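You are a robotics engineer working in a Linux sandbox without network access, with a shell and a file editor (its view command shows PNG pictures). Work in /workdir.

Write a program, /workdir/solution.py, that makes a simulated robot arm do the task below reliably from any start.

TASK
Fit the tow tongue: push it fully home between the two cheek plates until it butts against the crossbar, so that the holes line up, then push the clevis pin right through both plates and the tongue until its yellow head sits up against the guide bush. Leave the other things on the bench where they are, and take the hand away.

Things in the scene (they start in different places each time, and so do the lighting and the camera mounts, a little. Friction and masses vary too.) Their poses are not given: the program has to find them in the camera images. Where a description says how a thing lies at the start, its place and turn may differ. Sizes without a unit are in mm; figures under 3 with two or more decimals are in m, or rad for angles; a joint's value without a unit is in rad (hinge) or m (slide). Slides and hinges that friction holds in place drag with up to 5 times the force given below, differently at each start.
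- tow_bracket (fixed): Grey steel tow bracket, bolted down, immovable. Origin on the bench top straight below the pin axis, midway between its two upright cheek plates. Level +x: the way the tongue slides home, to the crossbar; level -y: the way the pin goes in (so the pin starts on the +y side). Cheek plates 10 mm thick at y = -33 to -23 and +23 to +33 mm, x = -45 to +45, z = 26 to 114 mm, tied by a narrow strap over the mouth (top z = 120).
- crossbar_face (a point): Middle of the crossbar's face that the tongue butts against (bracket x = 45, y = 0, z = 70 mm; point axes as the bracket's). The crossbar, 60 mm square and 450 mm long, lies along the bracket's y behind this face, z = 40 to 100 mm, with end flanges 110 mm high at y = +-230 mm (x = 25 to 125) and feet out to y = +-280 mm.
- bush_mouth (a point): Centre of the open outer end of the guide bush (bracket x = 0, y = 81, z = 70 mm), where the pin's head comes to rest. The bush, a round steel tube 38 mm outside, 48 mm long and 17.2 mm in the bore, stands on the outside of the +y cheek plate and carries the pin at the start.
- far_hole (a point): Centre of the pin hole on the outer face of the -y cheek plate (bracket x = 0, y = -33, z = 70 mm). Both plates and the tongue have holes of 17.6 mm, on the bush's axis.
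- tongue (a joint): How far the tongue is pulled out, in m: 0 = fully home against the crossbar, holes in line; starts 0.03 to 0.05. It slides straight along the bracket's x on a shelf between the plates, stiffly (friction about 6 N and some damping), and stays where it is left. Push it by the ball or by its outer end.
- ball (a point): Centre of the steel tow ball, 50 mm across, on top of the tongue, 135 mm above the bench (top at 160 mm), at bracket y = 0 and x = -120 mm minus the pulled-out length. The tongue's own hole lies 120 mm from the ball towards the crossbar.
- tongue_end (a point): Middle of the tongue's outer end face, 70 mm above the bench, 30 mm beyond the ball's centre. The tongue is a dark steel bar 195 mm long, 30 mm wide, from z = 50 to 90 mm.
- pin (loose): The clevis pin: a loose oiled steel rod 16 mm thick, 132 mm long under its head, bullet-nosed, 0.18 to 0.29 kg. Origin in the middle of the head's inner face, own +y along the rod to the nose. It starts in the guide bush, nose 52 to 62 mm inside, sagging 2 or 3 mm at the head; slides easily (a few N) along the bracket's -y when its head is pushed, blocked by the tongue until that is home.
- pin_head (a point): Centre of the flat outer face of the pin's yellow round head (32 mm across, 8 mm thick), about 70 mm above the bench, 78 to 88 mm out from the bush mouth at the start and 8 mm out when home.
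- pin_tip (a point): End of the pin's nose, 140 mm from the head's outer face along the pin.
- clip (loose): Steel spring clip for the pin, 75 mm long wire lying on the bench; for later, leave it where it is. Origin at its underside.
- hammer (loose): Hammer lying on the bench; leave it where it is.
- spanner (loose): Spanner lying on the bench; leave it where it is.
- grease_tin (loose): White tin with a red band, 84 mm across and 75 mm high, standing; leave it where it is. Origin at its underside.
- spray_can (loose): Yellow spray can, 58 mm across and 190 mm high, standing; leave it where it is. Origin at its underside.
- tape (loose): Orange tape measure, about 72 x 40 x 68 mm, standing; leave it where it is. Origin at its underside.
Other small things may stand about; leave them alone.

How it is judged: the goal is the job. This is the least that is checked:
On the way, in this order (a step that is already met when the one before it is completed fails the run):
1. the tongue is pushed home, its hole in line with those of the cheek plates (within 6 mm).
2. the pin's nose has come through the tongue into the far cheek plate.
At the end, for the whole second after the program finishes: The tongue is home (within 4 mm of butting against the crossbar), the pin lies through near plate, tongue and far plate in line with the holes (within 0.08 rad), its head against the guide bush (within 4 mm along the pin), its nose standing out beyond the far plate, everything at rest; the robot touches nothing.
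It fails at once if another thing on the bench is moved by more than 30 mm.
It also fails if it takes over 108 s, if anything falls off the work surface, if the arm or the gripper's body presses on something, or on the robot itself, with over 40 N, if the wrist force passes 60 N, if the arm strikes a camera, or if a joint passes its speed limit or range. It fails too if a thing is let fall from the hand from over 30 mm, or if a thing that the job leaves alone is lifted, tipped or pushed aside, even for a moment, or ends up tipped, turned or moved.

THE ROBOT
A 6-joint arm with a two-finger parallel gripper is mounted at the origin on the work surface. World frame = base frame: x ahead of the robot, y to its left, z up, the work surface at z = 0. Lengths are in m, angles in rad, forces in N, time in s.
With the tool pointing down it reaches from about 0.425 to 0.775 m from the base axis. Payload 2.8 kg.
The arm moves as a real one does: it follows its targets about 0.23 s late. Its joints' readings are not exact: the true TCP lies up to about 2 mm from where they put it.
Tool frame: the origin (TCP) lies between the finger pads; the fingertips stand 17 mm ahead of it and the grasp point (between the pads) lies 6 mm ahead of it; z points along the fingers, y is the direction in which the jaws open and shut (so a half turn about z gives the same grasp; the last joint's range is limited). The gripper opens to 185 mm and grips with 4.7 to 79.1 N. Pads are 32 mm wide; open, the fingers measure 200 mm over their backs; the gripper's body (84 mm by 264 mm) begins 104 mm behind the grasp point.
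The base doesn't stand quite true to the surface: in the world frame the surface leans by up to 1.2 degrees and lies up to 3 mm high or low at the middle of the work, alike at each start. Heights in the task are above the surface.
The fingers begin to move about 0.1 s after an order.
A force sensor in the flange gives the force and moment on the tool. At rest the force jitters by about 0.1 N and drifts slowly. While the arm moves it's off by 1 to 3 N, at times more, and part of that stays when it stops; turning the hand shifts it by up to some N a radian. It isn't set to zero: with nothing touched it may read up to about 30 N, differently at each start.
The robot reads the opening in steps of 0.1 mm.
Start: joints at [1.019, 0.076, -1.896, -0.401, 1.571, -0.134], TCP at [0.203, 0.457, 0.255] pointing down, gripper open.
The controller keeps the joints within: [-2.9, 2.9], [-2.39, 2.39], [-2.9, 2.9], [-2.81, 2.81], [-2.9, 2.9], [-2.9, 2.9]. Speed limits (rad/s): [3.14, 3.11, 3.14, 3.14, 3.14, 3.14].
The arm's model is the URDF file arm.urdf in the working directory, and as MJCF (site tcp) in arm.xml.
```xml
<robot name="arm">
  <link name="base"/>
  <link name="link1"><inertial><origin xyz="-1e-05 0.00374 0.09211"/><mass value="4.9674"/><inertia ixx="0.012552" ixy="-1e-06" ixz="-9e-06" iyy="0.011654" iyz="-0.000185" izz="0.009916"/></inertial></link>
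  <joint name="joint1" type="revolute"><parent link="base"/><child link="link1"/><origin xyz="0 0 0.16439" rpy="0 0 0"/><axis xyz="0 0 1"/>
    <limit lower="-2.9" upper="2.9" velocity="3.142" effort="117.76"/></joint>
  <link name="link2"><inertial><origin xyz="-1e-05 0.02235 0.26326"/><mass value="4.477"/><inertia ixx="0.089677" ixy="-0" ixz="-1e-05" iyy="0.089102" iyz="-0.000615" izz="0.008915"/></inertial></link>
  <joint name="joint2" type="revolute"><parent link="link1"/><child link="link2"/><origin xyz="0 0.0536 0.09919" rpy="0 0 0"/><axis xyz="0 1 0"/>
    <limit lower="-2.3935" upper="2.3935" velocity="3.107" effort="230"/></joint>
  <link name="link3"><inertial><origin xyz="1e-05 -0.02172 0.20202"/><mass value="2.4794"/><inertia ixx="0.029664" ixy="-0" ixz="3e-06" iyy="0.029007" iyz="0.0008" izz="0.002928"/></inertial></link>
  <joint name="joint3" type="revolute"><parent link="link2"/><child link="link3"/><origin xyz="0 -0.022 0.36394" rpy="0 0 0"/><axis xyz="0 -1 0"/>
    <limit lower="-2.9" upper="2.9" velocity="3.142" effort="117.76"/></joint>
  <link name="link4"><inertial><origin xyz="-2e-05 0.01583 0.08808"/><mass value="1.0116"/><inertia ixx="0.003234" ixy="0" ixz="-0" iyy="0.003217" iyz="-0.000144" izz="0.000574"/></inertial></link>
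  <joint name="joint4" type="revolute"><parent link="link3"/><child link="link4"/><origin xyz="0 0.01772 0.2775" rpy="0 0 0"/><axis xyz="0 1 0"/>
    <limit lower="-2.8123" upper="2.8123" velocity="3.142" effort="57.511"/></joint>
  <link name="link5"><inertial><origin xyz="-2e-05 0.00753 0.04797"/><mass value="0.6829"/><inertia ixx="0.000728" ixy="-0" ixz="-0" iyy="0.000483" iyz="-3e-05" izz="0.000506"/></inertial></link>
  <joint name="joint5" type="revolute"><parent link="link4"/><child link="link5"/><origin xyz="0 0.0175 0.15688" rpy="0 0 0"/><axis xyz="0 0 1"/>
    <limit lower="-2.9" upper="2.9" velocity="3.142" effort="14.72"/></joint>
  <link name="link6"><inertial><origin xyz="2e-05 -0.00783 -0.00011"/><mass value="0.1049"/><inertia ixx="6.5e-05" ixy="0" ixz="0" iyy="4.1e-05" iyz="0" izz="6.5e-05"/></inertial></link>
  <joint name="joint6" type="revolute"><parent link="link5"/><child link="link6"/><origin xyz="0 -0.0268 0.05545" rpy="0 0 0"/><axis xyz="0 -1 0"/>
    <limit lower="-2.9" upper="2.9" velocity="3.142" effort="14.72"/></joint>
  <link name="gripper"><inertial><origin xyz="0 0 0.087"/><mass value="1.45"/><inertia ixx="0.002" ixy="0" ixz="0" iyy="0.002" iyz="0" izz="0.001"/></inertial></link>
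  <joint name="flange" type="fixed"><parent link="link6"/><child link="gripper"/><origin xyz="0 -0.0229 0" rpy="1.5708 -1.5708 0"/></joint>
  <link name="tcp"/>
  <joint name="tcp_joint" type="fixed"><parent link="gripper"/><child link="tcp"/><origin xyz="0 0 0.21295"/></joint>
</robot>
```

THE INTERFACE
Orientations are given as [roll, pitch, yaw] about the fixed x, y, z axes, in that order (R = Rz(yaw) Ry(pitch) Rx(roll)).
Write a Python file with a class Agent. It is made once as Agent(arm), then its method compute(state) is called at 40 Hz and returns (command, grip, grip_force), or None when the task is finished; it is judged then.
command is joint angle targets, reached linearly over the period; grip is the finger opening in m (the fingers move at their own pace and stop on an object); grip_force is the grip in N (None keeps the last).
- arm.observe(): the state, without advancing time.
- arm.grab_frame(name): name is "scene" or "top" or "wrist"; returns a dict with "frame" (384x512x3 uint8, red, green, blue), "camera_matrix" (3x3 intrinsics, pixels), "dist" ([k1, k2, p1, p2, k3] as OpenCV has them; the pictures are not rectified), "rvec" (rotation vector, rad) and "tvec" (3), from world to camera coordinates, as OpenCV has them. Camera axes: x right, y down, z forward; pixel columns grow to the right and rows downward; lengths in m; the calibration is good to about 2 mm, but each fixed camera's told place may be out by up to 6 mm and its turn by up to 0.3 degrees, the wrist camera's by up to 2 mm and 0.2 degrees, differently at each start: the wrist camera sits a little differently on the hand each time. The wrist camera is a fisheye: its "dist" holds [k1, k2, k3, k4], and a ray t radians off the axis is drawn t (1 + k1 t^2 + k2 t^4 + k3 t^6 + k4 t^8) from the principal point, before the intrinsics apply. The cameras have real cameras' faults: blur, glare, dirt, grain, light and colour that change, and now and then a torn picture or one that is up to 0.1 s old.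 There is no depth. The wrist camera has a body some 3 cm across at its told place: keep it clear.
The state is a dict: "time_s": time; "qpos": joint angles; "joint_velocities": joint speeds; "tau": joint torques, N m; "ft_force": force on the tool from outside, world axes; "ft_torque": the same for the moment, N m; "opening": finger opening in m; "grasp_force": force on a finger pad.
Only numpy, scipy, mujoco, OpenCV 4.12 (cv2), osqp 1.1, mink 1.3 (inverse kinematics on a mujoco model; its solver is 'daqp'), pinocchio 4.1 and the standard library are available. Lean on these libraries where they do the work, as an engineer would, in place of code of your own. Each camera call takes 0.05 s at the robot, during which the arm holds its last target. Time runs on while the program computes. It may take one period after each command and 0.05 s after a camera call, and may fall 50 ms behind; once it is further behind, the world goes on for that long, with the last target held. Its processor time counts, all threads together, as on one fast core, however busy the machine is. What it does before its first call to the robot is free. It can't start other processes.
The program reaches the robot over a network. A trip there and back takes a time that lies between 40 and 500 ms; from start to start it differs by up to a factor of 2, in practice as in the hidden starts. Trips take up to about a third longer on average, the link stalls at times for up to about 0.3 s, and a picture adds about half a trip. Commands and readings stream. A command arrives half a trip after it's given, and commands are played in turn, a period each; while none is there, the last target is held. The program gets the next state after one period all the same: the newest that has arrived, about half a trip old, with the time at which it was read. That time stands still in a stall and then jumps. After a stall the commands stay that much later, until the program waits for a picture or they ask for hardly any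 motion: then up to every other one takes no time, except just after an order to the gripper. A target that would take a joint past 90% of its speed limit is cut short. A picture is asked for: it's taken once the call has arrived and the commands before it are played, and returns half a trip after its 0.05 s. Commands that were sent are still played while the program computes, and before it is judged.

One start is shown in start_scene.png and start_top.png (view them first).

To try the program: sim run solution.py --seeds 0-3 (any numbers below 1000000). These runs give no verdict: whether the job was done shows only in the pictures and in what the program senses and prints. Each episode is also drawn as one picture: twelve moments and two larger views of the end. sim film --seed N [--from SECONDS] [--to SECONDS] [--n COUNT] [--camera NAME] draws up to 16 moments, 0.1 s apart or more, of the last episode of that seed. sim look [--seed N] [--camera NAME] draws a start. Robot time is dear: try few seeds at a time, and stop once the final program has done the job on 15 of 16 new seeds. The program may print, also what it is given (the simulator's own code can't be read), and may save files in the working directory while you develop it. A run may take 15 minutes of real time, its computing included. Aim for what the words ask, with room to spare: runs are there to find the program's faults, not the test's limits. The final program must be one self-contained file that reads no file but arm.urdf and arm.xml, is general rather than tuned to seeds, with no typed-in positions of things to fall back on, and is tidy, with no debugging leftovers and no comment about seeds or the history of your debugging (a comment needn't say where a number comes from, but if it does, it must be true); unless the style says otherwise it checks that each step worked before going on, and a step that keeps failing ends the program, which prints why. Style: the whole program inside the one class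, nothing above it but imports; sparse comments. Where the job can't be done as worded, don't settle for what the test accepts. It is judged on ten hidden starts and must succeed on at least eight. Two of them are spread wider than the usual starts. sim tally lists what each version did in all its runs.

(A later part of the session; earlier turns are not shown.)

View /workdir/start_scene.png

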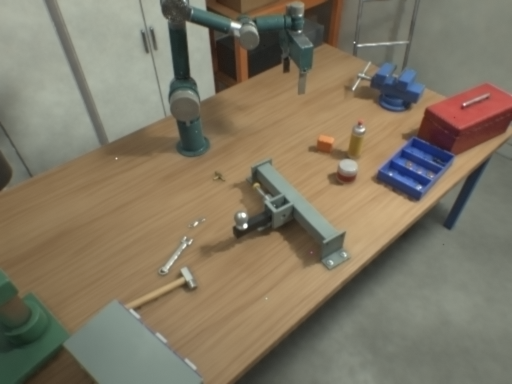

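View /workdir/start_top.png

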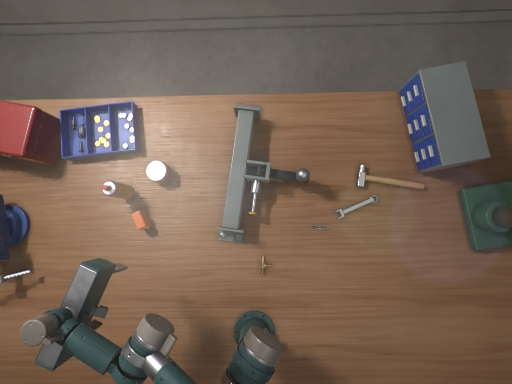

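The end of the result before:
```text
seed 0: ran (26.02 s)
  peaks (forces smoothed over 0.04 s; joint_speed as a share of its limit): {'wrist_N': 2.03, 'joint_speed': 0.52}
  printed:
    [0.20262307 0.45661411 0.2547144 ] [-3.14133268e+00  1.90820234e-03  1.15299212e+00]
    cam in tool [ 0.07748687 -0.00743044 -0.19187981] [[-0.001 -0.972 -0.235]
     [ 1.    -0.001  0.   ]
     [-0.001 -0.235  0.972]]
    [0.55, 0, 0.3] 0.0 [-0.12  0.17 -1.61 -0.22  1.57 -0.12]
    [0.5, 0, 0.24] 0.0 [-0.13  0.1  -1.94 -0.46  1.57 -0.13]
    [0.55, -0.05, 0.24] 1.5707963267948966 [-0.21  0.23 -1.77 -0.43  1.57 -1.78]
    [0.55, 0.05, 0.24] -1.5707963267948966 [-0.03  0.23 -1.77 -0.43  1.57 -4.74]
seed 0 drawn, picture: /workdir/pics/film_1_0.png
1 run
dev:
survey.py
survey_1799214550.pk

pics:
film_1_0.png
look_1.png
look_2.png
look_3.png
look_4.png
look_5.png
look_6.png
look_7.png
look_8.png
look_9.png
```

```bash
cd /workdir; python -c "
import cv2,numpy as np,pickle,glob
np.set_printoptions(precision=4,suppress=True)
L,tr=pickle.load(open(glob.glob('dev/survey_*pk')[0],'rb'))
for n,f in L[0][0].items():
  print(n,{k:v for k,v in f.items() if k!='frame'}); R=cv2.Rodrigues(np.array(f['rvec']))[0]; print(-R.T@f['tvec'])
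print(L[0][1]); print([l[1]['time_s'] for l in L])
up=lambda a:cv2.resize(a[...,::-1],None,fx=2,fy=2,interpolation=cv2.INTER_CUBIC)
w=[up(l[0]['wrist']['frame']) for l in L[1:]]
cv2.imwrite('m.png',np.vstack([np.hstack(w[:2]),np.hstack(w[2:])]))
w=[cv2.resize(l[0]['scene']['frame'][20:280,150:400,::-1],None,fx=3,fy=3,interpolation=cv2.INTER_CUBIC) for l in L[1:]]
cv2.imwrite('m2.png',np.vstack([np.hstack(w[:2]),np.hstack(w[2:])]))
cv2.imwrite('m3.png',cv2.resize(L[0][0]['top']['frame'][90:260,170:320,::-1],None,fx=6,fy=6,interpolation=cv2.INTER_CUBIC))
for i in range(0,200,6): print(i,tr[i][1]['time_s'],tr[i][0][0].round(4),tr[i][1]['qpos'][0].round(4),tr[i][1]['ft_force'])
"
```

View /workdir/m.png

View /workdir/m2.png

View /workdir/m3.png

```text
top {'camera_matrix': array([[313.448,   0.   , 255.484],
       [  0.   , 313.032, 190.444],
       [  0.   ,   0.   ,   1.   ]]), 'dist': array([-0.0513,  0.063 , -0.0003,  0.0013, -0.0217]), 'rvec': array([ 2.1712, -2.1871,  0.0964]), 'tvec': array([-0.0365,  0.5372,  1.1955])}
[ 0.433  -0.0363  1.2371]
scene {'camera_matrix': array([[397.76  ,   0.    , 260.0867],
       [  0.    , 397.76  , 195.1267],
       [  0.    ,   0.    ,   1.    ]]), 'dist': array([0.02, 0.  , 0.  , 0.  , 0.  ]), 'rvec': array([ 2.196 ,  0.9992, -0.3902]), 'tvec': array([-0.3243, -0.2259,  1.9051])}
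[ 1.3204 -0.7427  1.2208]
wrist {'camera_matrix': array([[335.44,   0.  , 255.5 ],
       [  0.  , 335.2 , 191.5 ],
       [  0.  ,   0.  ,   1.  ]]), 'dist': array([-0.012,  0.   ,  0.   ,  0.   ]), 'rvec': array([-2.8434,  0.6036,  0.0721]), 'tvec': array([0.0076, 0.4552, 0.5705])}
[0.2275 0.5308 0.4464]
{'time_s': 2.05, 'qpos': array([ 1.019 ,  0.0768, -1.8955, -0.4005,  1.5708, -0.134 ]), 'joint_velocities': array([-0.0001, -0.0006,  0.0008,  0.0007, -0.0002, -0.0006]), 'tau': array([  0.2415, -31.4915,  24.5063,  -5.3968,   0.0186,  -0.004 ]), 'ft_force': array([  7.5291,  14.3814, -24.9848]), 'ft_torque': array([ 0.3489, -0.4477, -0.1449]), 'grasp_force': 0.0, 'opening': 0.1846}
[2.05, 7.95, 12.7083, 17.9917, 24.5]
0 0.0 1.019 1.019 [  7.5897  14.6735 -24.5836]
6 2.1917 1.0155 1.019 [  7.4035  14.4624 -25.0297]
12 2.3417 0.9986 1.019 [  7.6506  14.5981 -24.8296]
18 2.4667 0.9613 1.019 [  7.6707  14.6605 -24.887 ]
24 2.6 0.9009 1.019 [  7.5282  14.6353 -24.7612]
30 2.7833 0.8176 1.0189 [  7.3812  14.8188 -25.2598]
36 2.8917 0.7144 1.0146 [  6.8432  14.3527 -24.7384]
42 3.075 0.5964 0.9872 [  6.8683  15.7409 -24.3628]
48 3.1917 0.47 0.9542 [  7.056   14.4853 -24.3178]
54 3.3417 0.3424 0.8927 [  7.8996  14.1208 -25.233 ]
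60 3.5583 0.2208 0.7666 [ 11.377   12.2712 -25.2792]
66 3.7083 0.112 0.6918 [  9.5026  13.7787 -24.6997]
72 3.8083 0.0216 0.6369 [ 10.6693  14.326  -25.4455]
78 3.9417 -0.0466 0.5395 [ 11.3383  14.4482 -26.1006]
84 4.15 -0.0914 0.3676 [ 14.1193  10.7851 -25.1631]
90 4.275 -0.1146 0.2659 [ 14.9746  10.5635 -23.5249]
96 4.4583 -0.1215 0.1302 [ 16.2689  10.015  -25.3896]
102 4.55 -0.1218 0.0714 [ 16.5064   9.6613 -25.5433]
108 4.6917 -0.1218 -0.0045 [ 15.1137   6.4826 -24.1162]
114 4.8417 -0.1218 -0.0631 [ 15.6435   6.7    -24.5068]
120 5.025 -0.1218 -0.1039 [ 15.9472   6.5955 -24.7043]
126 5.1833 -0.1218 -0.1169 [ 15.5577   6.3694 -24.7678]
132 5.3333 -0.1218 -0.12 [ 15.7409   7.1436 -24.7708]
138 5.425 -0.1218 -0.1206 [ 15.7039   7.1541 -24.6958]
144 5.5583 -0.1218 -0.1211 [ 15.8723   7.1424 -24.5751]
150 8.0667 -0.1219 -0.1218 [ 15.8246   7.2206 -24.7155]
156 8.1583 -0.1225 -0.1218 [ 15.8882   7.2001 -24.7333]
162 8.3917 -0.1238 -0.1218 [ 15.7761   7.0999 -24.7355]
168 8.5167 -0.1257 -0.1218 [ 15.7792   7.179  -24.9095]
174 8.6917 -0.1279 -0.1218 [ 15.7987   7.2792 -24.6717]
180 8.8333 -0.1302 -0.1219 [ 15.8925   7.1519 -23.924 ]
186 8.975 -0.132 -0.123 [ 16.1761   6.023  -24.061 ]
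192 9.125 -0.1333 -0.1242 [ 16.2542   6.8439 -23.6639]
198 9.2833 -0.1339 -0.126 [ 16.3792   6.5937 -24.1263]
```

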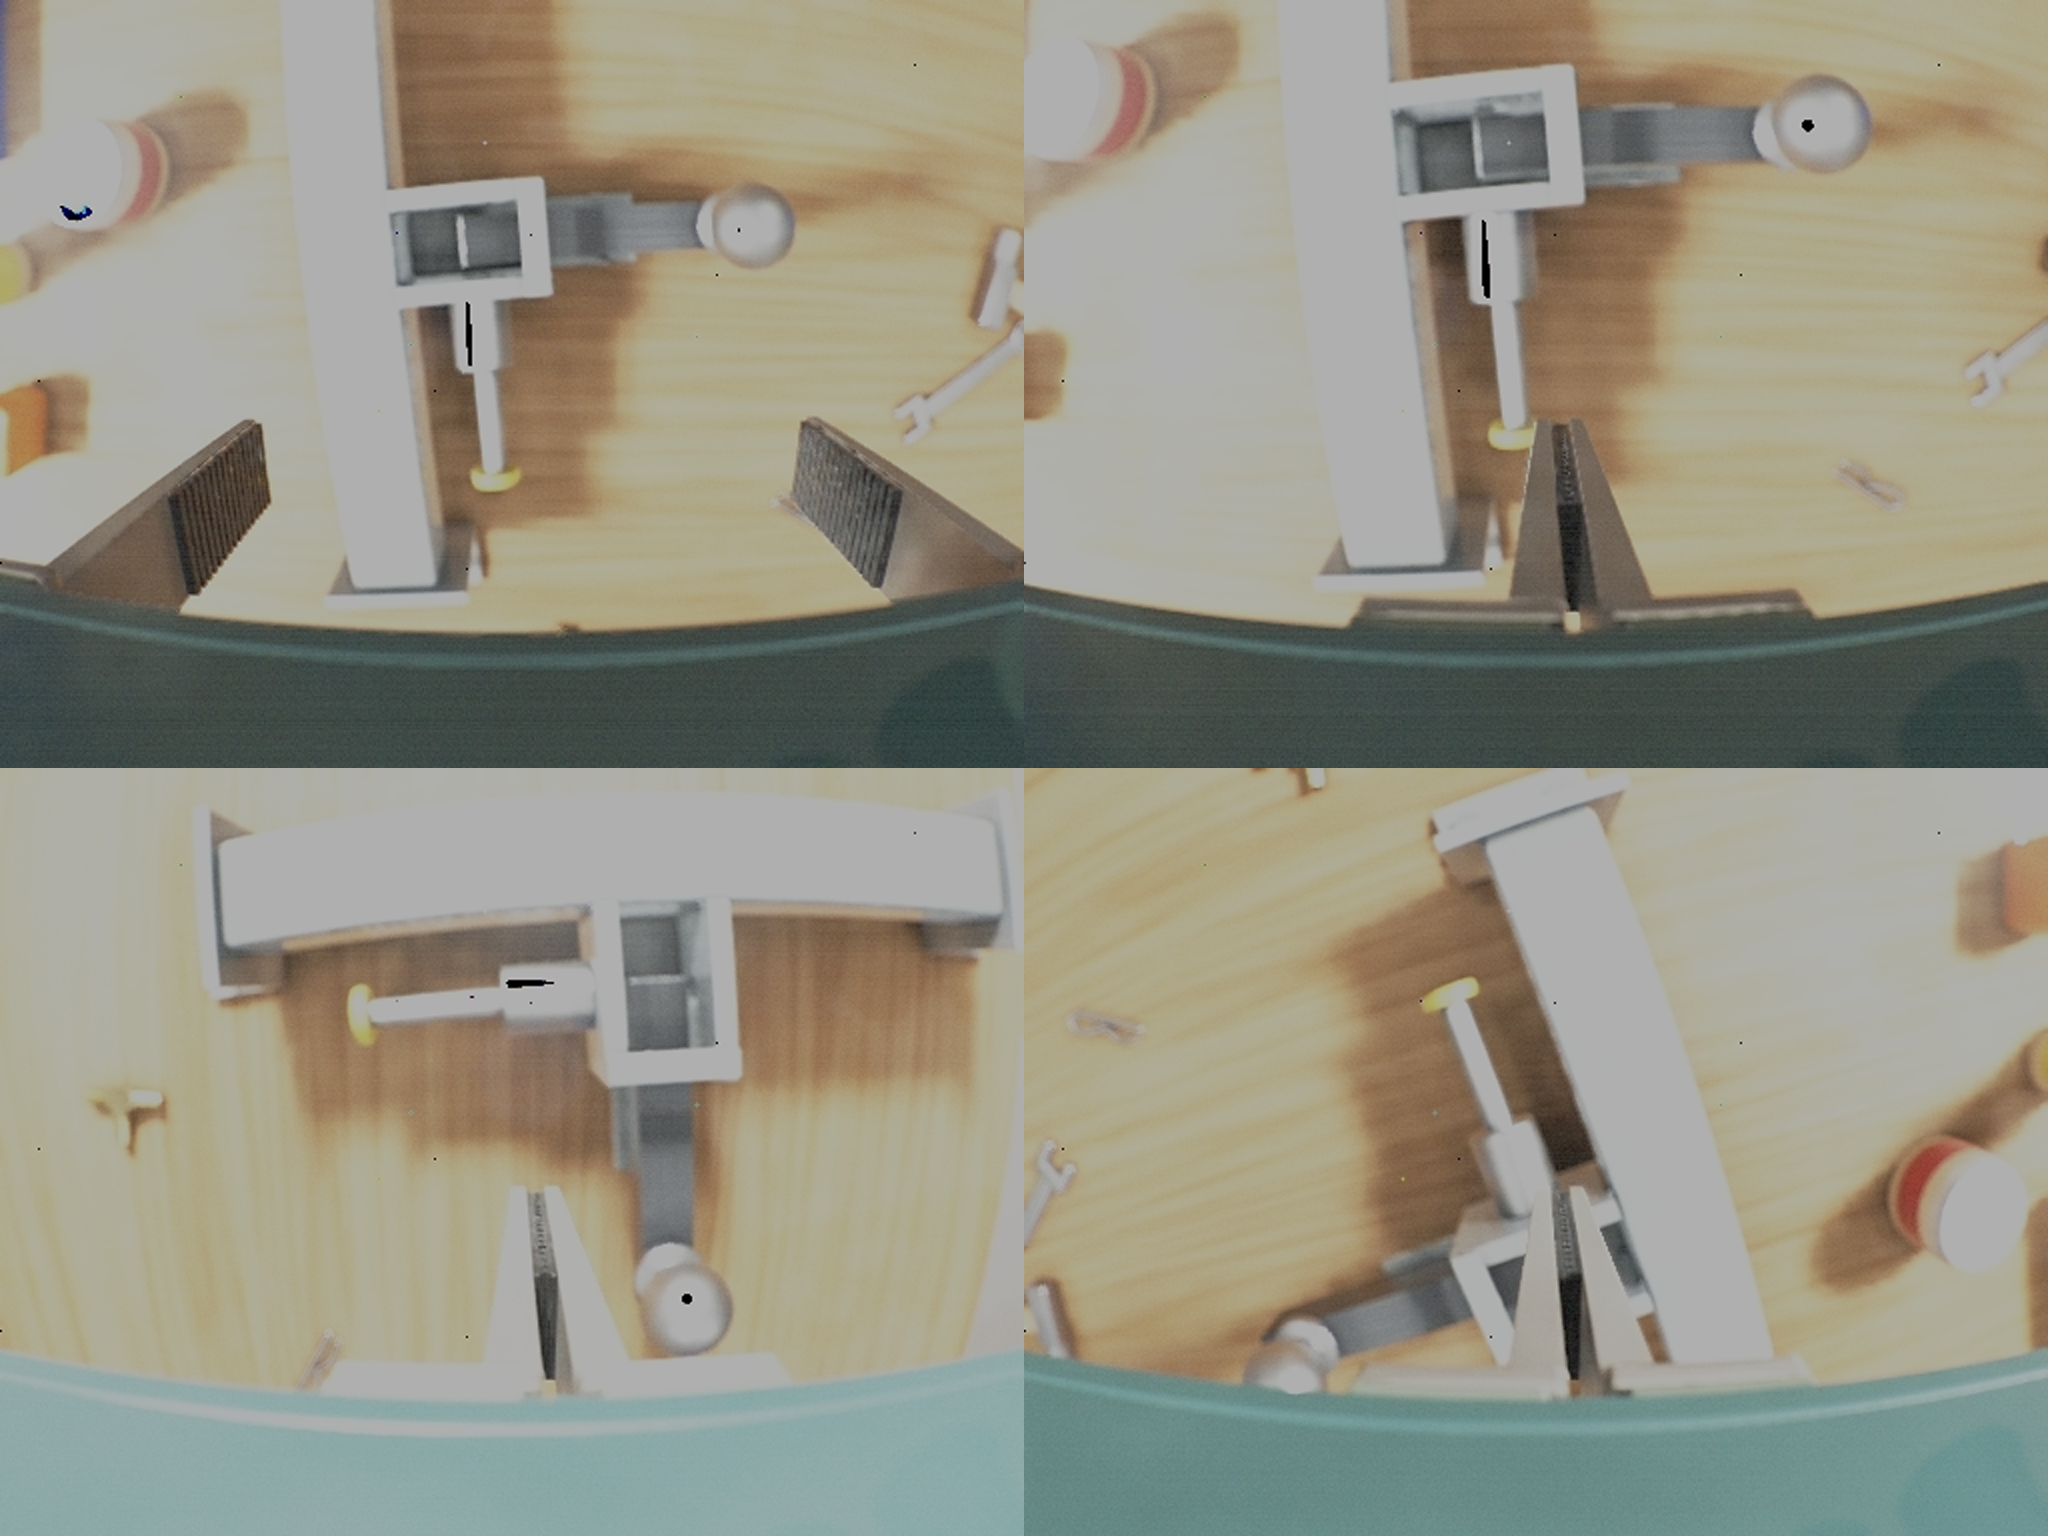

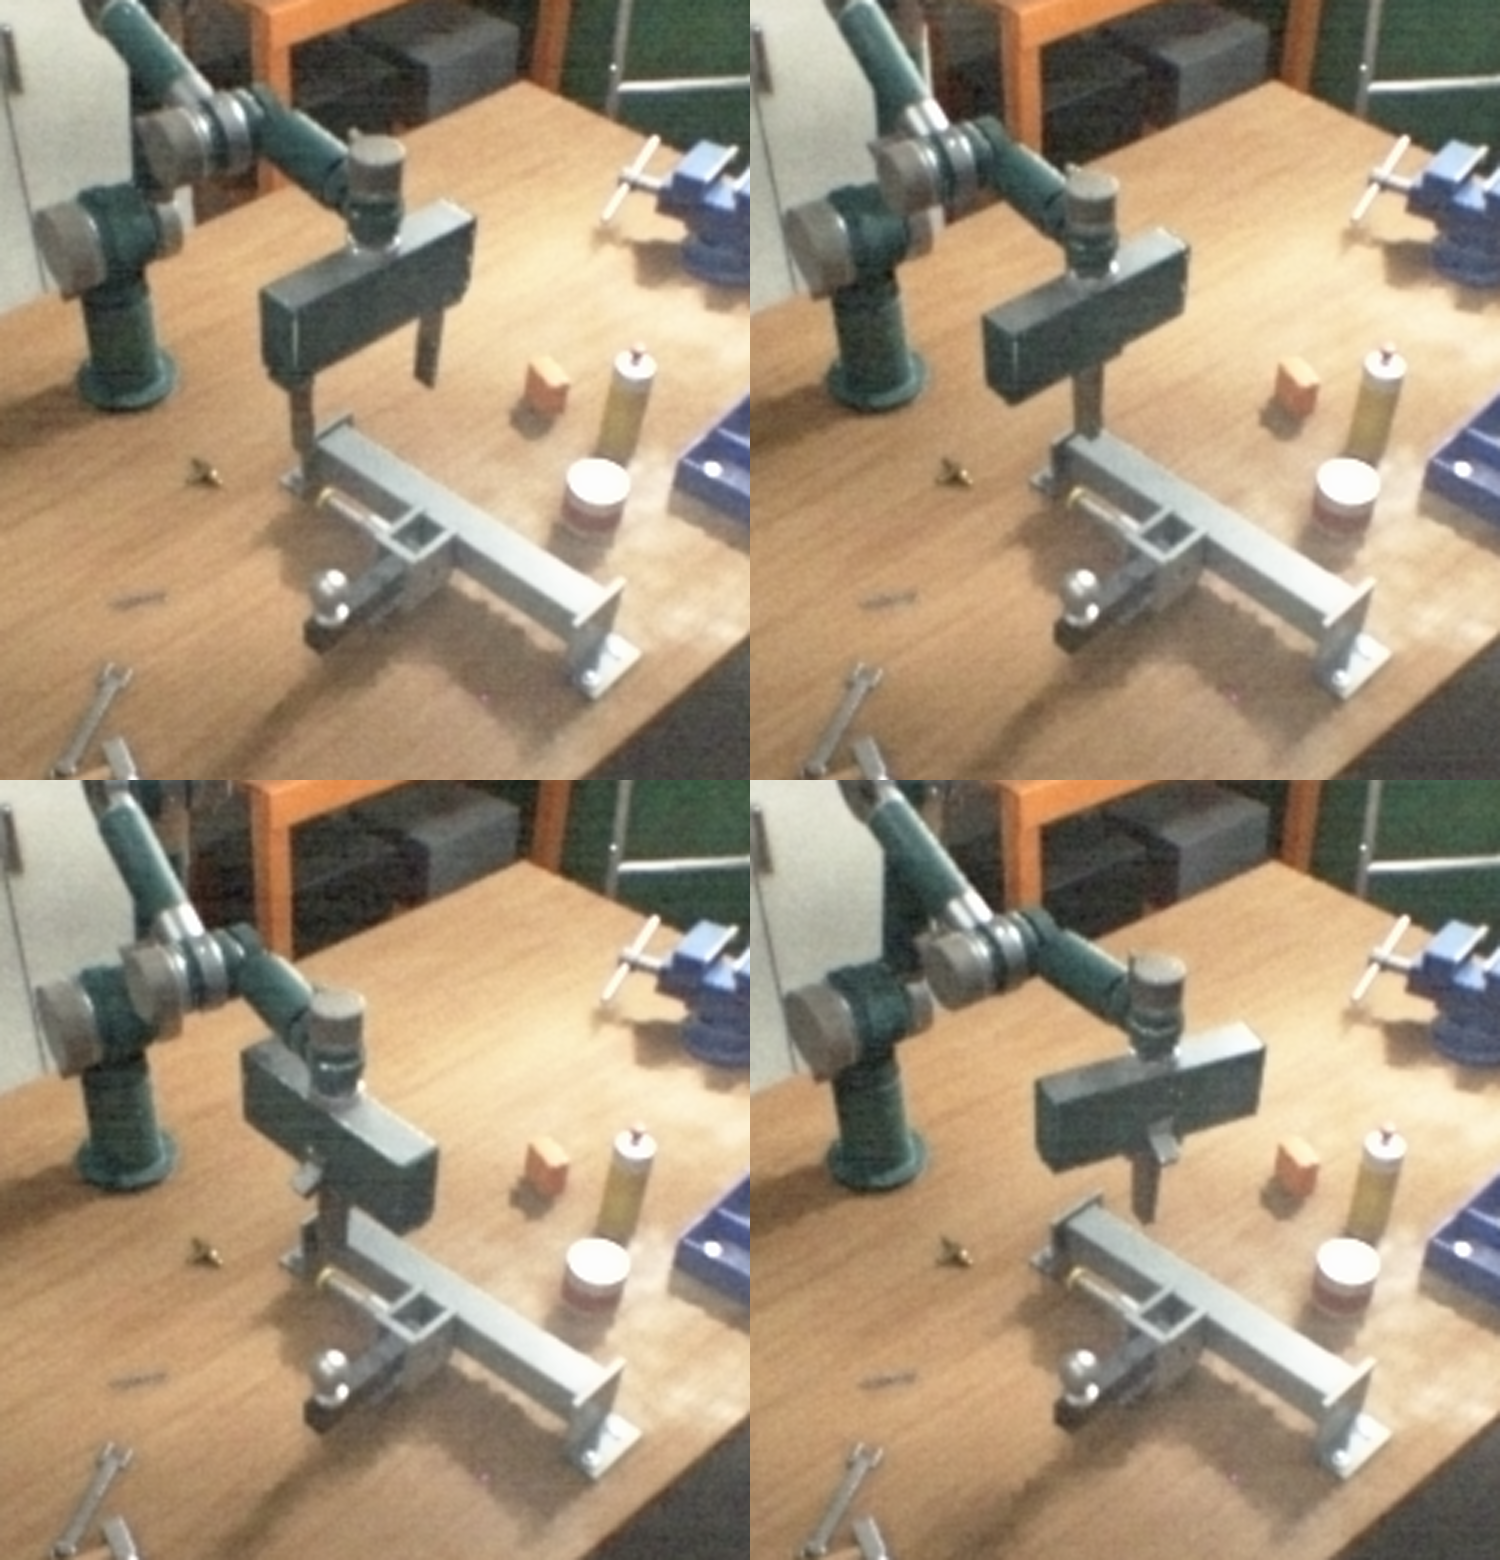

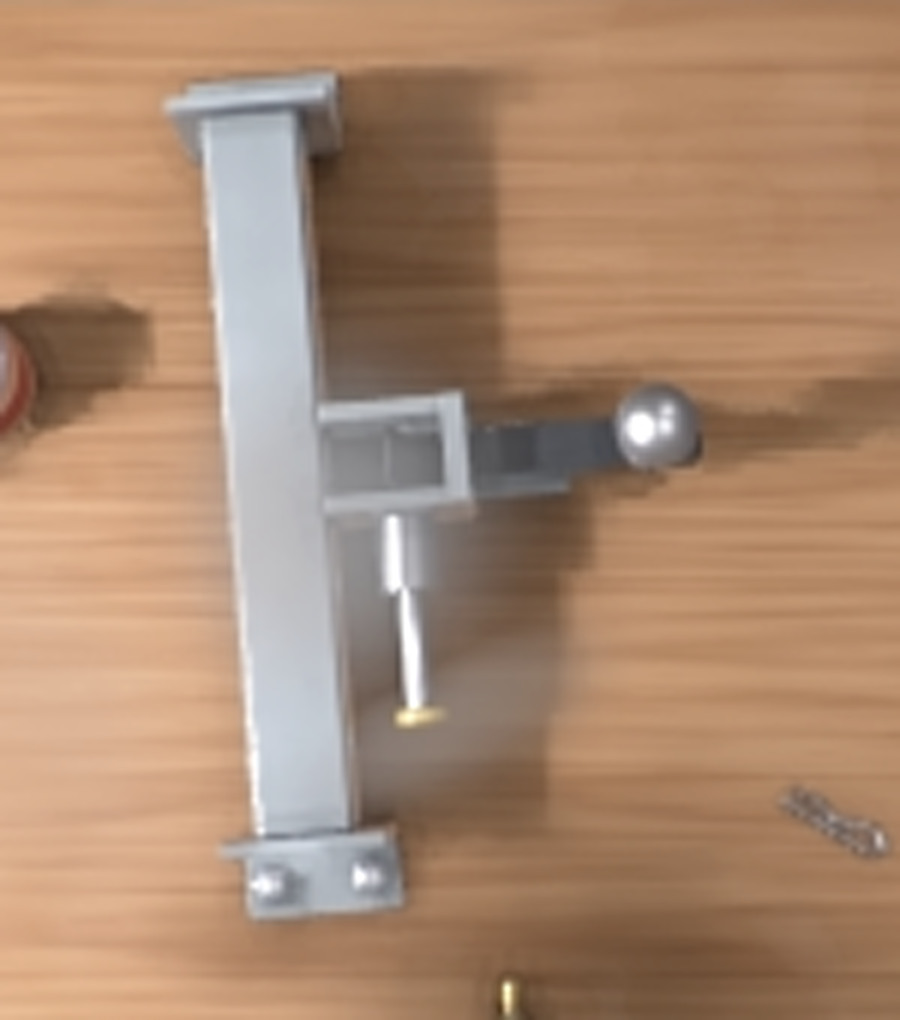

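```bash
cd /workdir; mkdir -p dev/top; for i in 0 1 2 3 4 5 6 7; do cp pics/look_$((i+1)).png dev/top/$i.png; done; time (for s in $(seq 8 47); do p=$(sim look --seed $s --camera top | sed 's/picture: //'); mv $p dev/top/$s.png; done)
cat > solution.py <<'E'
import itertools

import cv2
import mujoco
import numpy as np
from scipy.ndimage import map_coordinates
from scipy.spatial.transform import Rotation


class Agent:
    # An estimate holds the bracket's position and roll, pitch, yaw, then how far
    # the tongue and the pin stand out from home.
    YAW, TONGUE, PIN = 5, 6, 7
    FIXED = -1

    # Shapes in the bracket's frame, in mm, with tongue and pin home.
    BOXES = [
        (FIXED, (45, -225, 40), (105, 225, 100)),
        (FIXED, (25, 225, 0), (125, 235, 110)),
        (FIXED, (25, -235, 0), (125, -225, 110)),
        (FIXED, (-45, 23, 26), (45, 33, 114)),
        (FIXED, (-45, -33, 26), (45, -23, 114)),
        (FIXED, (-45, -33, 114), (-31, 33, 120)),
        (TONGUE, (-150, -15, 50), (45, 15, 90)),
    ]
    RODS = [(FIXED, 33, 81, 19), (PIN, -51, 81, 8), (PIN, 81, 89, 16)]  # y from, y to, radius
    AXIS_Z, BALL, BALL_RADIUS, HEAD_Y = 0.070, np.array([-0.120, 0.0, 0.135]), 0.025, 0.089
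    SLIDE = {TONGUE: np.array([-1.0, 0.0, 0.0]), PIN: np.array([0.0, 1.0, 0.0])}

    def __init__(self, arm):
        cv2.setNumThreads(1)
        self.arm = arm
        self.model = mujoco.MjModel.from_xml_path("arm.xml")
        self.data = mujoco.MjData(self.model)
        self.shapes = self.build_shapes()
        self.shapes_data = mujoco.MjData(self.shapes)

    # ---- vision

    def build_shapes(self):
        spec = mujoco.MjSpec()
        kind = mujoco.mjtGeom
        body = {part: spec.worldbody.add_body(mocap=True) for part in (self.TONGUE, self.PIN, "hand")}
        body[self.FIXED] = spec.worldbody
        for part, low, high in self.BOXES:
            low, high = np.array(low) / 1000, np.array(high) / 1000
            body[part].add_geom(type=kind.mjGEOM_BOX, pos=(low + high) / 2, size=(high - low) / 2)
        for part, y0, y1, radius in self.RODS:
            body[part].add_geom(type=kind.mjGEOM_CYLINDER, size=[radius / 1000, 0, 0],
                                fromto=[0, y0 / 1000, self.AXIS_Z, 0, y1 / 1000, self.AXIS_Z])
        body[self.TONGUE].add_geom(pos=self.BALL, size=[self.BALL_RADIUS, 0, 0])
        body["hand"].add_geom(type=kind.mjGEOM_BOX, pos=[0, 0, -0.04], size=[0.019, 0.012, 0.06])
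        body["hand"].add_geom(type=kind.mjGEOM_BOX, pos=[0, 0, -0.12], size=[0.047, 0.14, 0.025])
        return spec.compile()

    def picture(self, name, shot, hand=None):
        turn = Rotation.from_rotvec(np.ravel(shot["rvec"])).as_matrix()
        rgb = cv2.medianBlur(shot["frame"], 3).astype(np.float32)
        lab = cv2.GaussianBlur(cv2.cvtColor(rgb / 255, cv2.COLOR_RGB2Lab), (0, 0), 0.8)
        slope = np.stack([cv2.Sobel(lab, cv2.CV_32F, 1, 0), cv2.Sobel(lab, cv2.CV_32F, 0, 1)], -1) / 8
        return dict(shot, name=name, rgb=rgb, slope=slope.reshape(*rgb.shape[:2], 6), hand=hand,
                    eye=-turn.T @ np.ravel(shot["tvec"]))

    @staticmethod
    def project(view, points):
        lens = cv2.fisheye if view["name"] == "wrist" else cv2
        args = [np.asarray(view[key], float) for key in ("rvec", "tvec", "camera_matrix", "dist")]
        return lens.projectPoints(np.ascontiguousarray(points).reshape(-1, 1, 3), *args)[0].reshape(-1, 2)

    @staticmethod
    def axes(est):
        return Rotation.from_euler("xyz", est[3:6]).as_matrix()

    def to_world(self, est, points, parts=FIXED):
        for part, way in self.SLIDE.items():
            points = points + np.multiply.outer(np.equal(parts, part), way * est[part])
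        return points @ self.axes(est).T + est[:3]

    def outline(self, est, view, step=0.004):
        """The model's visible edges: points, the part each is on, and their normals in the picture."""
        axes = self.axes(est)
        eye = axes.T @ (view["eye"] - est[:3])
        shift = {part: way * est[part] for part, way in self.SLIDE.items()} | {self.FIXED: 0}
        curves = []

        def line(part, a, b):
            curves.append((part, np.linspace(a, b, max(3, int(np.linalg.norm(b - a) / step)))))

        def circle(part, centre, u, v):
            angle = np.linspace(0, 2 * np.pi, 48)[:, None]
            curves.append((part, centre + u * np.cos(angle) + v * np.sin(angle)))

        for part, low, high in self.BOXES:
            for a, b in itertools.combinations(np.array(list(itertools.product(*zip(low, high)))), 2):
                if np.count_nonzero(a - b) == 1:
                    line(part, a / 1000, b / 1000)
        for part, y0, y1, radius in self.RODS:
            ends = [np.array([0, y / 1000, self.AXIS_Z]) for y in (y0, y1)]
            side = np.cross(eye - ends[0], [0, 1, 0])
            side *= radius / 1000 / np.linalg.norm(side)
            for sign, end in zip((1, -1), ends):
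                line(part, ends[0] + sign * side, ends[1] + sign * side)
                circle(part, end, side, np.cross(side, [0, 1, 0]))
        across = np.linalg.svd((eye - self.BALL - shift[self.TONGUE])[None])[2][1:]
        circle(self.TONGUE, self.BALL, *(across * self.BALL_RADIUS))

        points = np.vstack([(c[1:] + c[:-1]) / 2 for _, c in curves])
        along = np.vstack([c[1:] - c[:-1] for _, c in curves])
        parts = np.concatenate([np.full(len(c) - 1, part) for part, c in curves])
        world = self.to_world(est, points, parts)

        data = self.shapes_data
        data.mocap_pos[:] = shift[self.TONGUE], shift[self.PIN], (0, 0, -1)
        if view["hand"] is not None:
            data.mocap_pos[2] = axes.T @ (view["hand"][0] - est[:3])
            data.mocap_quat[2] = Rotation.from_matrix(axes.T @ view["hand"][1]).as_quat(scalar_first=True)
        mujoco.mj_kinematics(self.shapes, data)
        rays = (world - view["eye"]) @ axes
        hit = np.zeros(1, np.int32)
        share = np.array([mujoco.mj_ray(self.shapes, data, eye, ray, None, 1, -1, hit) for ray in rays])
        seen = (share < 0) | ((1 - share) * np.linalg.norm(rays, axis=1) < 0.004)

        pixels = self.project(view, world)
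        tangent = self.project(view, self.to_world(est, points + along, parts)) - pixels
        length = np.linalg.norm(tangent, axis=1)
        seen &= (length > 0.3 * np.median(length)) & np.all((pixels > 6) & (pixels < (505, 377)), axis=1)
        return points[seen], parts[seen], tangent[seen, ::-1] * (1, -1) / length[seen, None]

    @staticmethod
    def contrast(view, pixels, normals):
        """Colour slope across the edge, less the slope along it; pixels is (trials, points, 2)."""
        at = pixels.astype(np.float32)
        planes = [cv2.remap(view["slope"][..., i:i + 2], at, None, cv2.INTER_LINEAR) for i in (0, 2, 4)]
        across = np.linalg.norm([(p * normals).sum(-1) for p in planes], axis=0)
        along = np.linalg.norm([(p * normals[:, ::-1] * (1, -1)).sum(-1) for p in planes], axis=0)
        return np.maximum(across - along, 0)

    def search(self, est, views, offsets, part=FIXED):
        """The offset from the estimate that lays a part's edges best on the pictures."""
        score = np.zeros(len(offsets))
        for view in views:
            points, parts, normals = self.outline(est, view)
            points, parts, normals = (a[parts == part] for a in (points, parts, normals))
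            if len(points):
                pixels, jacobian = self.linearise(est, view, points, parts)
                trials = pixels + np.einsum("pik,tk->tpi", jacobian, offsets)
                score += np.tanh(self.contrast(view, trials, normals) / 4).sum(1)
        return est + offsets[np.argmax(score)]

    def linearise(self, est, view, points, parts):
        pixels = [self.project(view, self.to_world(est + d, points, parts))
                  for d in np.vstack([np.zeros(8), np.eye(8) * 1e-4])]
        return pixels[0], (np.stack(pixels[1:], -1) - pixels[0][..., None]) / 1e-4

    def refine(self, est, views):
        """Robust fit of the edges; also returns the share of each part's edges that was found."""
        slack = np.array([1, 1, 0.005, 0.012, 0.012, 1, 0.02, 0.02])
        for reach in (4, 3, 2.5, 2, 2):
            steps = np.arange(-2 * reach, 2 * reach + 0.1, 0.25)
            rows, gaps, trust, owner = [], [], [], []
            for view in views:
                points, parts, normals = self.outline(est, view)
                pixels, jacobian = self.linearise(est, view, points, parts)
                profile = self.contrast(view, pixels + steps[:, None, None] * normals, normals)
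                peaks = profile[1:-1] * (profile[1:-1] >= np.maximum(profile[:-2], profile[2:]))
                best = np.argmax(peaks * np.exp(-0.5 * (steps[1:-1, None] / reach) ** 2), axis=0)
                rows.append(np.einsum("pi,pik->pk", normals, jacobian))
                gaps.append(steps[1:-1][best])
                trust.append(np.tanh(peaks[best, np.arange(len(best))] / 3) ** 2)
                owner.append(parts)
            rows, gaps, trust, owner = map(np.concatenate, (rows, gaps, trust, owner))
            pull = -est * [0, 0, 1, 1, 1, 0, 0, 0]
            change = np.zeros(8)
            for _ in range(6):
                weighted = rows.T * trust / (1 + ((gaps - rows @ change) / (0.4 * reach)) ** 2) / 10
                change = np.linalg.solve(weighted @ rows + np.diag(slack ** -2), weighted @ gaps + pull / slack ** 2)
            est = est + change
        found = (np.abs(gaps - rows @ change) < 1.5) & (trust > 0.2)
        return est, {part: found[owner == part].sum() / max(20, np.sum(owner == part))
                     for part in (self.FIXED, self.TONGUE, self.PIN)}

    def find_bracket(self, view):
        """Match the bracket's grey silhouette against the wood over the arm's reach, at every turn."""
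        cell, half, corner = 0.004, 80, np.array([0.0, -0.8])
        xs, ys = np.meshgrid(np.arange(290), np.arange(400))
        plane = np.dstack([corner[0] + xs * cell, corner[1] + ys * cell, np.full(xs.shape, 0.09)])
        pixels = self.project(view, plane).reshape(*xs.shape, 2).astype(np.float32)
        rgb = cv2.remap(view["rgb"], pixels, None, cv2.INTER_LINEAR, borderMode=cv2.BORDER_REPLICATE)
        warmth = (rgb[..., 0] - rgb[..., 2]) / (rgb.sum(-1) + 30)
        wood = np.percentile(warmth, 70)
        grey = np.clip(1 - warmth / wood, 0, 1).astype(np.float32)

        shape = np.zeros((2 * half + 1,) * 2, np.uint8)
        for low, high in [b[1:] for b in self.BOXES] + [((-190, -18), (45, 18)), ((-19, 0), (19, 81)), ((-8, 0), (8, 160))]:
            cv2.rectangle(shape, *(np.rint(np.array(c[:2]) / 1000 / cell + half).astype(int) for c in (low, high)), 1, -1)
        rim = cv2.dilate(shape, np.ones((15, 15), np.uint8)) - shape
        template = (shape / shape.sum() - rim / rim.sum()).astype(np.float32)
        matches = []
        for degrees in range(0, 360, 3):
            turned = cv2.warpAffine(template, cv2.getRotationMatrix2D((half, half), -degrees, 1), template.shape)
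            _, score, _, place = cv2.minMaxLoc(cv2.matchTemplate(grey, turned, cv2.TM_CCORR))
            matches.append((score, place, degrees))
        score, place, degrees = max(matches)
        return np.r_[corner + (np.array(place) + half) * cell, 0, 0, 0, np.radians(degrees), 0.04, 0.075], score

    def fit(self, est, views, tongue, pin):
        """Fit the bracket near the estimate, and tongue and pin anywhere within the given ranges."""
        span = np.arange(-0.021, 0.022, 0.0015)
        grid = np.array(list(itertools.product(span, span, np.arange(-0.045, 0.046, 0.015))))
        est = self.search(est, views, grid @ np.eye(8)[[0, 1, self.YAW]])
        for _ in range(2):
            for part, (low, high) in ((self.TONGUE, tongue), (self.PIN, pin)):
                est = self.search(est, views, np.outer(np.arange(low, high, 0.0005) - est[part], np.eye(8)[part]), part)
            est, found = self.refine(est, views)
        return est, found
E
cat > dev/vis.py <<'E'
import sys; sys.path.insert(0,'.')
import cv2,numpy as np,pickle,glob,time
from solution import Agent
np.set_printoptions(precision=4,suppress=True,linewidth=150)
A=Agent(None)
def fk(q):
    import mujoco
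    A.data.qpos[:]=q; mujoco.mj_kinematics(A.model,A.data); return A.data.site_xpos[0].copy(),A.data.site_xmat[0].reshape(3,3).copy()
def draw(est,v,s=2):
    im=cv2.resize(v['frame'][...,::-1],None,fx=s,fy=s,interpolation=cv2.INTER_CUBIC)
    p,pa,n=A.outline(est,v)
    for u,k in zip(A.project(v,A.to_world(est,p,pa)),pa): cv2.circle(im,tuple(np.rint((u+.5)*s-.5).astype(int)),1,{-1:(0,0,255),6:(0,255,0),7:(255,0,0)}[k],-1)
    return im
E
cat > dev/t1.py <<'E'
from vis import *
L,tr=pickle.load(open(glob.glob('dev/survey_*pk')[0],'rb'))
top=L[0][0]['top']
for s in range(48):
    v=A.picture('top',dict(top,frame=cv2.imread(f'dev/top/{s}.png')[...,::-1].copy()))
    t=time.time(); e,sc=A.find_bracket(v); print(s,e[[0,1]],np.degrees(e[5]).round(),round(sc,2),round(time.time()-t,2),'r',np.hypot(*A.to_world(e,np.array([0,.193,0]))[:2]).round(3))
e,sc=A.find_bracket(A.picture('top',top))
V=[A.picture('wrist',l[0]['wrist'],fk(l[1]['qpos'])) for l in L[1:]]
ims=[]
for vs in [[v] for v in V]+[V[:2],V]:
    t=time.time(); f,fo=A.fit(e,vs,(.02,.06),(.06,.09)); print(f,fo,time.time()-t)
    ims.append(draw(f,vs[0]))
cv2.imwrite('m.png',np.vstack([np.hstack(ims[:2]),np.hstack(ims[2:4])]))
E
python dev/t1.py
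```

View /workdir/m.png

```text
0 [0.624 0.032] 96.0 0.61 0.53 r 0.432
1 [0.632 0.12 ] 90.0 0.57 0.43 r 0.455
2 [0.608 0.112] 60.0 0.74 0.47 r 0.488
3 [0.66  0.108] 87.0 0.7 0.42 r 0.482
4 [0.584 0.072] 60.0 0.76 0.41 r 0.45
5 [0.596 0.04 ] 69.0 0.62 0.42 r 0.43
6 [ 0.596 -0.016] 72.0 0.76 0.5 r 0.415
7 [0.56  0.012] 63.0 0.74 0.4 r 0.401
8 [ 0.616 -0.008] 63.0 0.76 0.43 r 0.451
9 [0.62  0.048] 90.0 0.6 0.45 r 0.43
10 [0.58  0.108] 75.0 0.75 0.43 r 0.424
11 [0.592 0.12 ] 60.0 0.55 0.45 r 0.477
12 [0.54  0.168] 63.0 0.71 0.44 r 0.448
13 [0.636 0.056] 69.0 0.46 0.44 r 0.473
14 [ 0.608 -0.068] 90.0 0.74 0.41 r 0.421
15 [0.644 0.04 ] 57.0 0.64 0.47 r 0.504
16 [ 0.596 -0.044] 78.0 0.7 0.41 r 0.407
17 [0.608 0.012] 72.0 0.74 0.28 r 0.43
18 [0.604 0.104] 63.0 0.68 0.23 r 0.473
19 [ 0.62  -0.008] 60.0 0.76 0.25 r 0.461
20 [0.568 0.12 ] 78.0 0.7 0.25 r 0.412
21 [0.564 0.172] 63.0 0.71 0.29 r 0.47
22 [0.556 0.132] 66.0 0.72 0.25 r 0.434
23 [ 0.668 -0.008] 87.0 0.73 0.26 r 0.475
24 [ 0.62 -0.06] 75.0 0.68 0.28 r 0.434
25 [0.6   0.064] 72.0 0.6 0.26 r 0.434
26 [0.624 0.12 ] 81.0 0.65 0.26 r 0.459
27 [0.612 0.016] 69.0 0.76 0.28 r 0.44
28 [ 0.628 -0.036] 93.0 0.75 0.25 r 0.438
29 [0.528 0.12 ] 69.0 0.59 0.29 r 0.396
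30 [0.6   0.052] 96.0 0.72 0.26 r 0.409
31 [ 0.62  -0.108] 75.0 0.76 0.25 r 0.437
32 [0.58  0.116] 72.0 0.57 0.25 r 0.434
33 [ 0.652 -0.012] 78.0 0.74 0.25 r 0.464
34 [0.616 0.   ] 81.0 0.6 0.28 r 0.426
35 [ 0.584 -0.036] 96.0 0.76 0.26 r 0.396
36 [ 0.6   -0.028] 72.0 0.75 0.27 r 0.418
37 [ 0.6  -0.02] 81.0 0.76 0.31 r 0.41
38 [0.66  0.084] 81.0 0.73 0.27 r 0.483
39 [0.572 0.144] 69.0 0.56 0.25 r 0.446
40 [0.552 0.072] 60.0 0.75 0.26 r 0.42
41 [0.636 0.036] 90.0 0.59 0.32 r 0.444
42 [ 0.632 -0.076] 63.0 0.69 0.42 r 0.46
43 [0.592 0.02 ] 69.0 0.75 0.49 r 0.421
44 [0.628 0.096] 84.0 0.67 0.4 r 0.451
45 [ 0.644 -0.04 ] 90.0 0.77 0.45 r 0.453
46 [0.644 0.028] 66.0 0.74 0.44 r 0.48
47 [ 0.6   -0.048] 63.0 0.73 0.42 r 0.43
[ 0.6176  0.0314 -0.0017 -0.0002  0.0073  1.6544  0.0377  0.0895] {-1: np.float64(0.7922077922077922), 6: np.float64(0.7024793388429752), 7: np.float64(0.7)} 1.1225976943969727
[ 0.6179  0.0312 -0.0011 -0.0011  0.0083  1.6561  0.0379  0.0818] {-1: np.float64(0.5913978494623656), 6: np.float64(0.6347826086956522), 7: np.float64(0.7419354838709677)} 0.8857829570770264
[ 0.6194  0.0289 -0.003  -0.0031  0.0116  1.6525  0.0375  0.0741] {-1: np.float64(0.6055825242718447), 6: np.float64(0.5833333333333334), 7: np.float64(0.627906976744186)} 2.5791268348693848
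[ 0.6207  0.0297 -0.0022 -0.0001  0.0018  1.6529  0.02    0.0834] {-1: np.float64(0.6801242236024845), 6: np.float64(0.0), 7: np.float64(0.5053763440860215)} 0.9168491363525391
[ 0.6178  0.0311 -0.0017 -0.002   0.0103  1.655   0.0377  0.0818] {-1: np.float64(0.7220026350461133), 6: np.float64(0.6313559322033898), 7: np.float64(0.6956521739130435)} 2.073000192642212
[ 0.6192  0.0296 -0.002  -0.0085  0.0153  1.6537  0.0368  0.0727] {-1: np.float64(0.5922431865828093), 6: np.float64(0.635483870967742), 7: np.float64(0.5948275862068966)} 5.853285789489746

real	2m53.218s
user	0m1.805s
sys	0m0.533s
```

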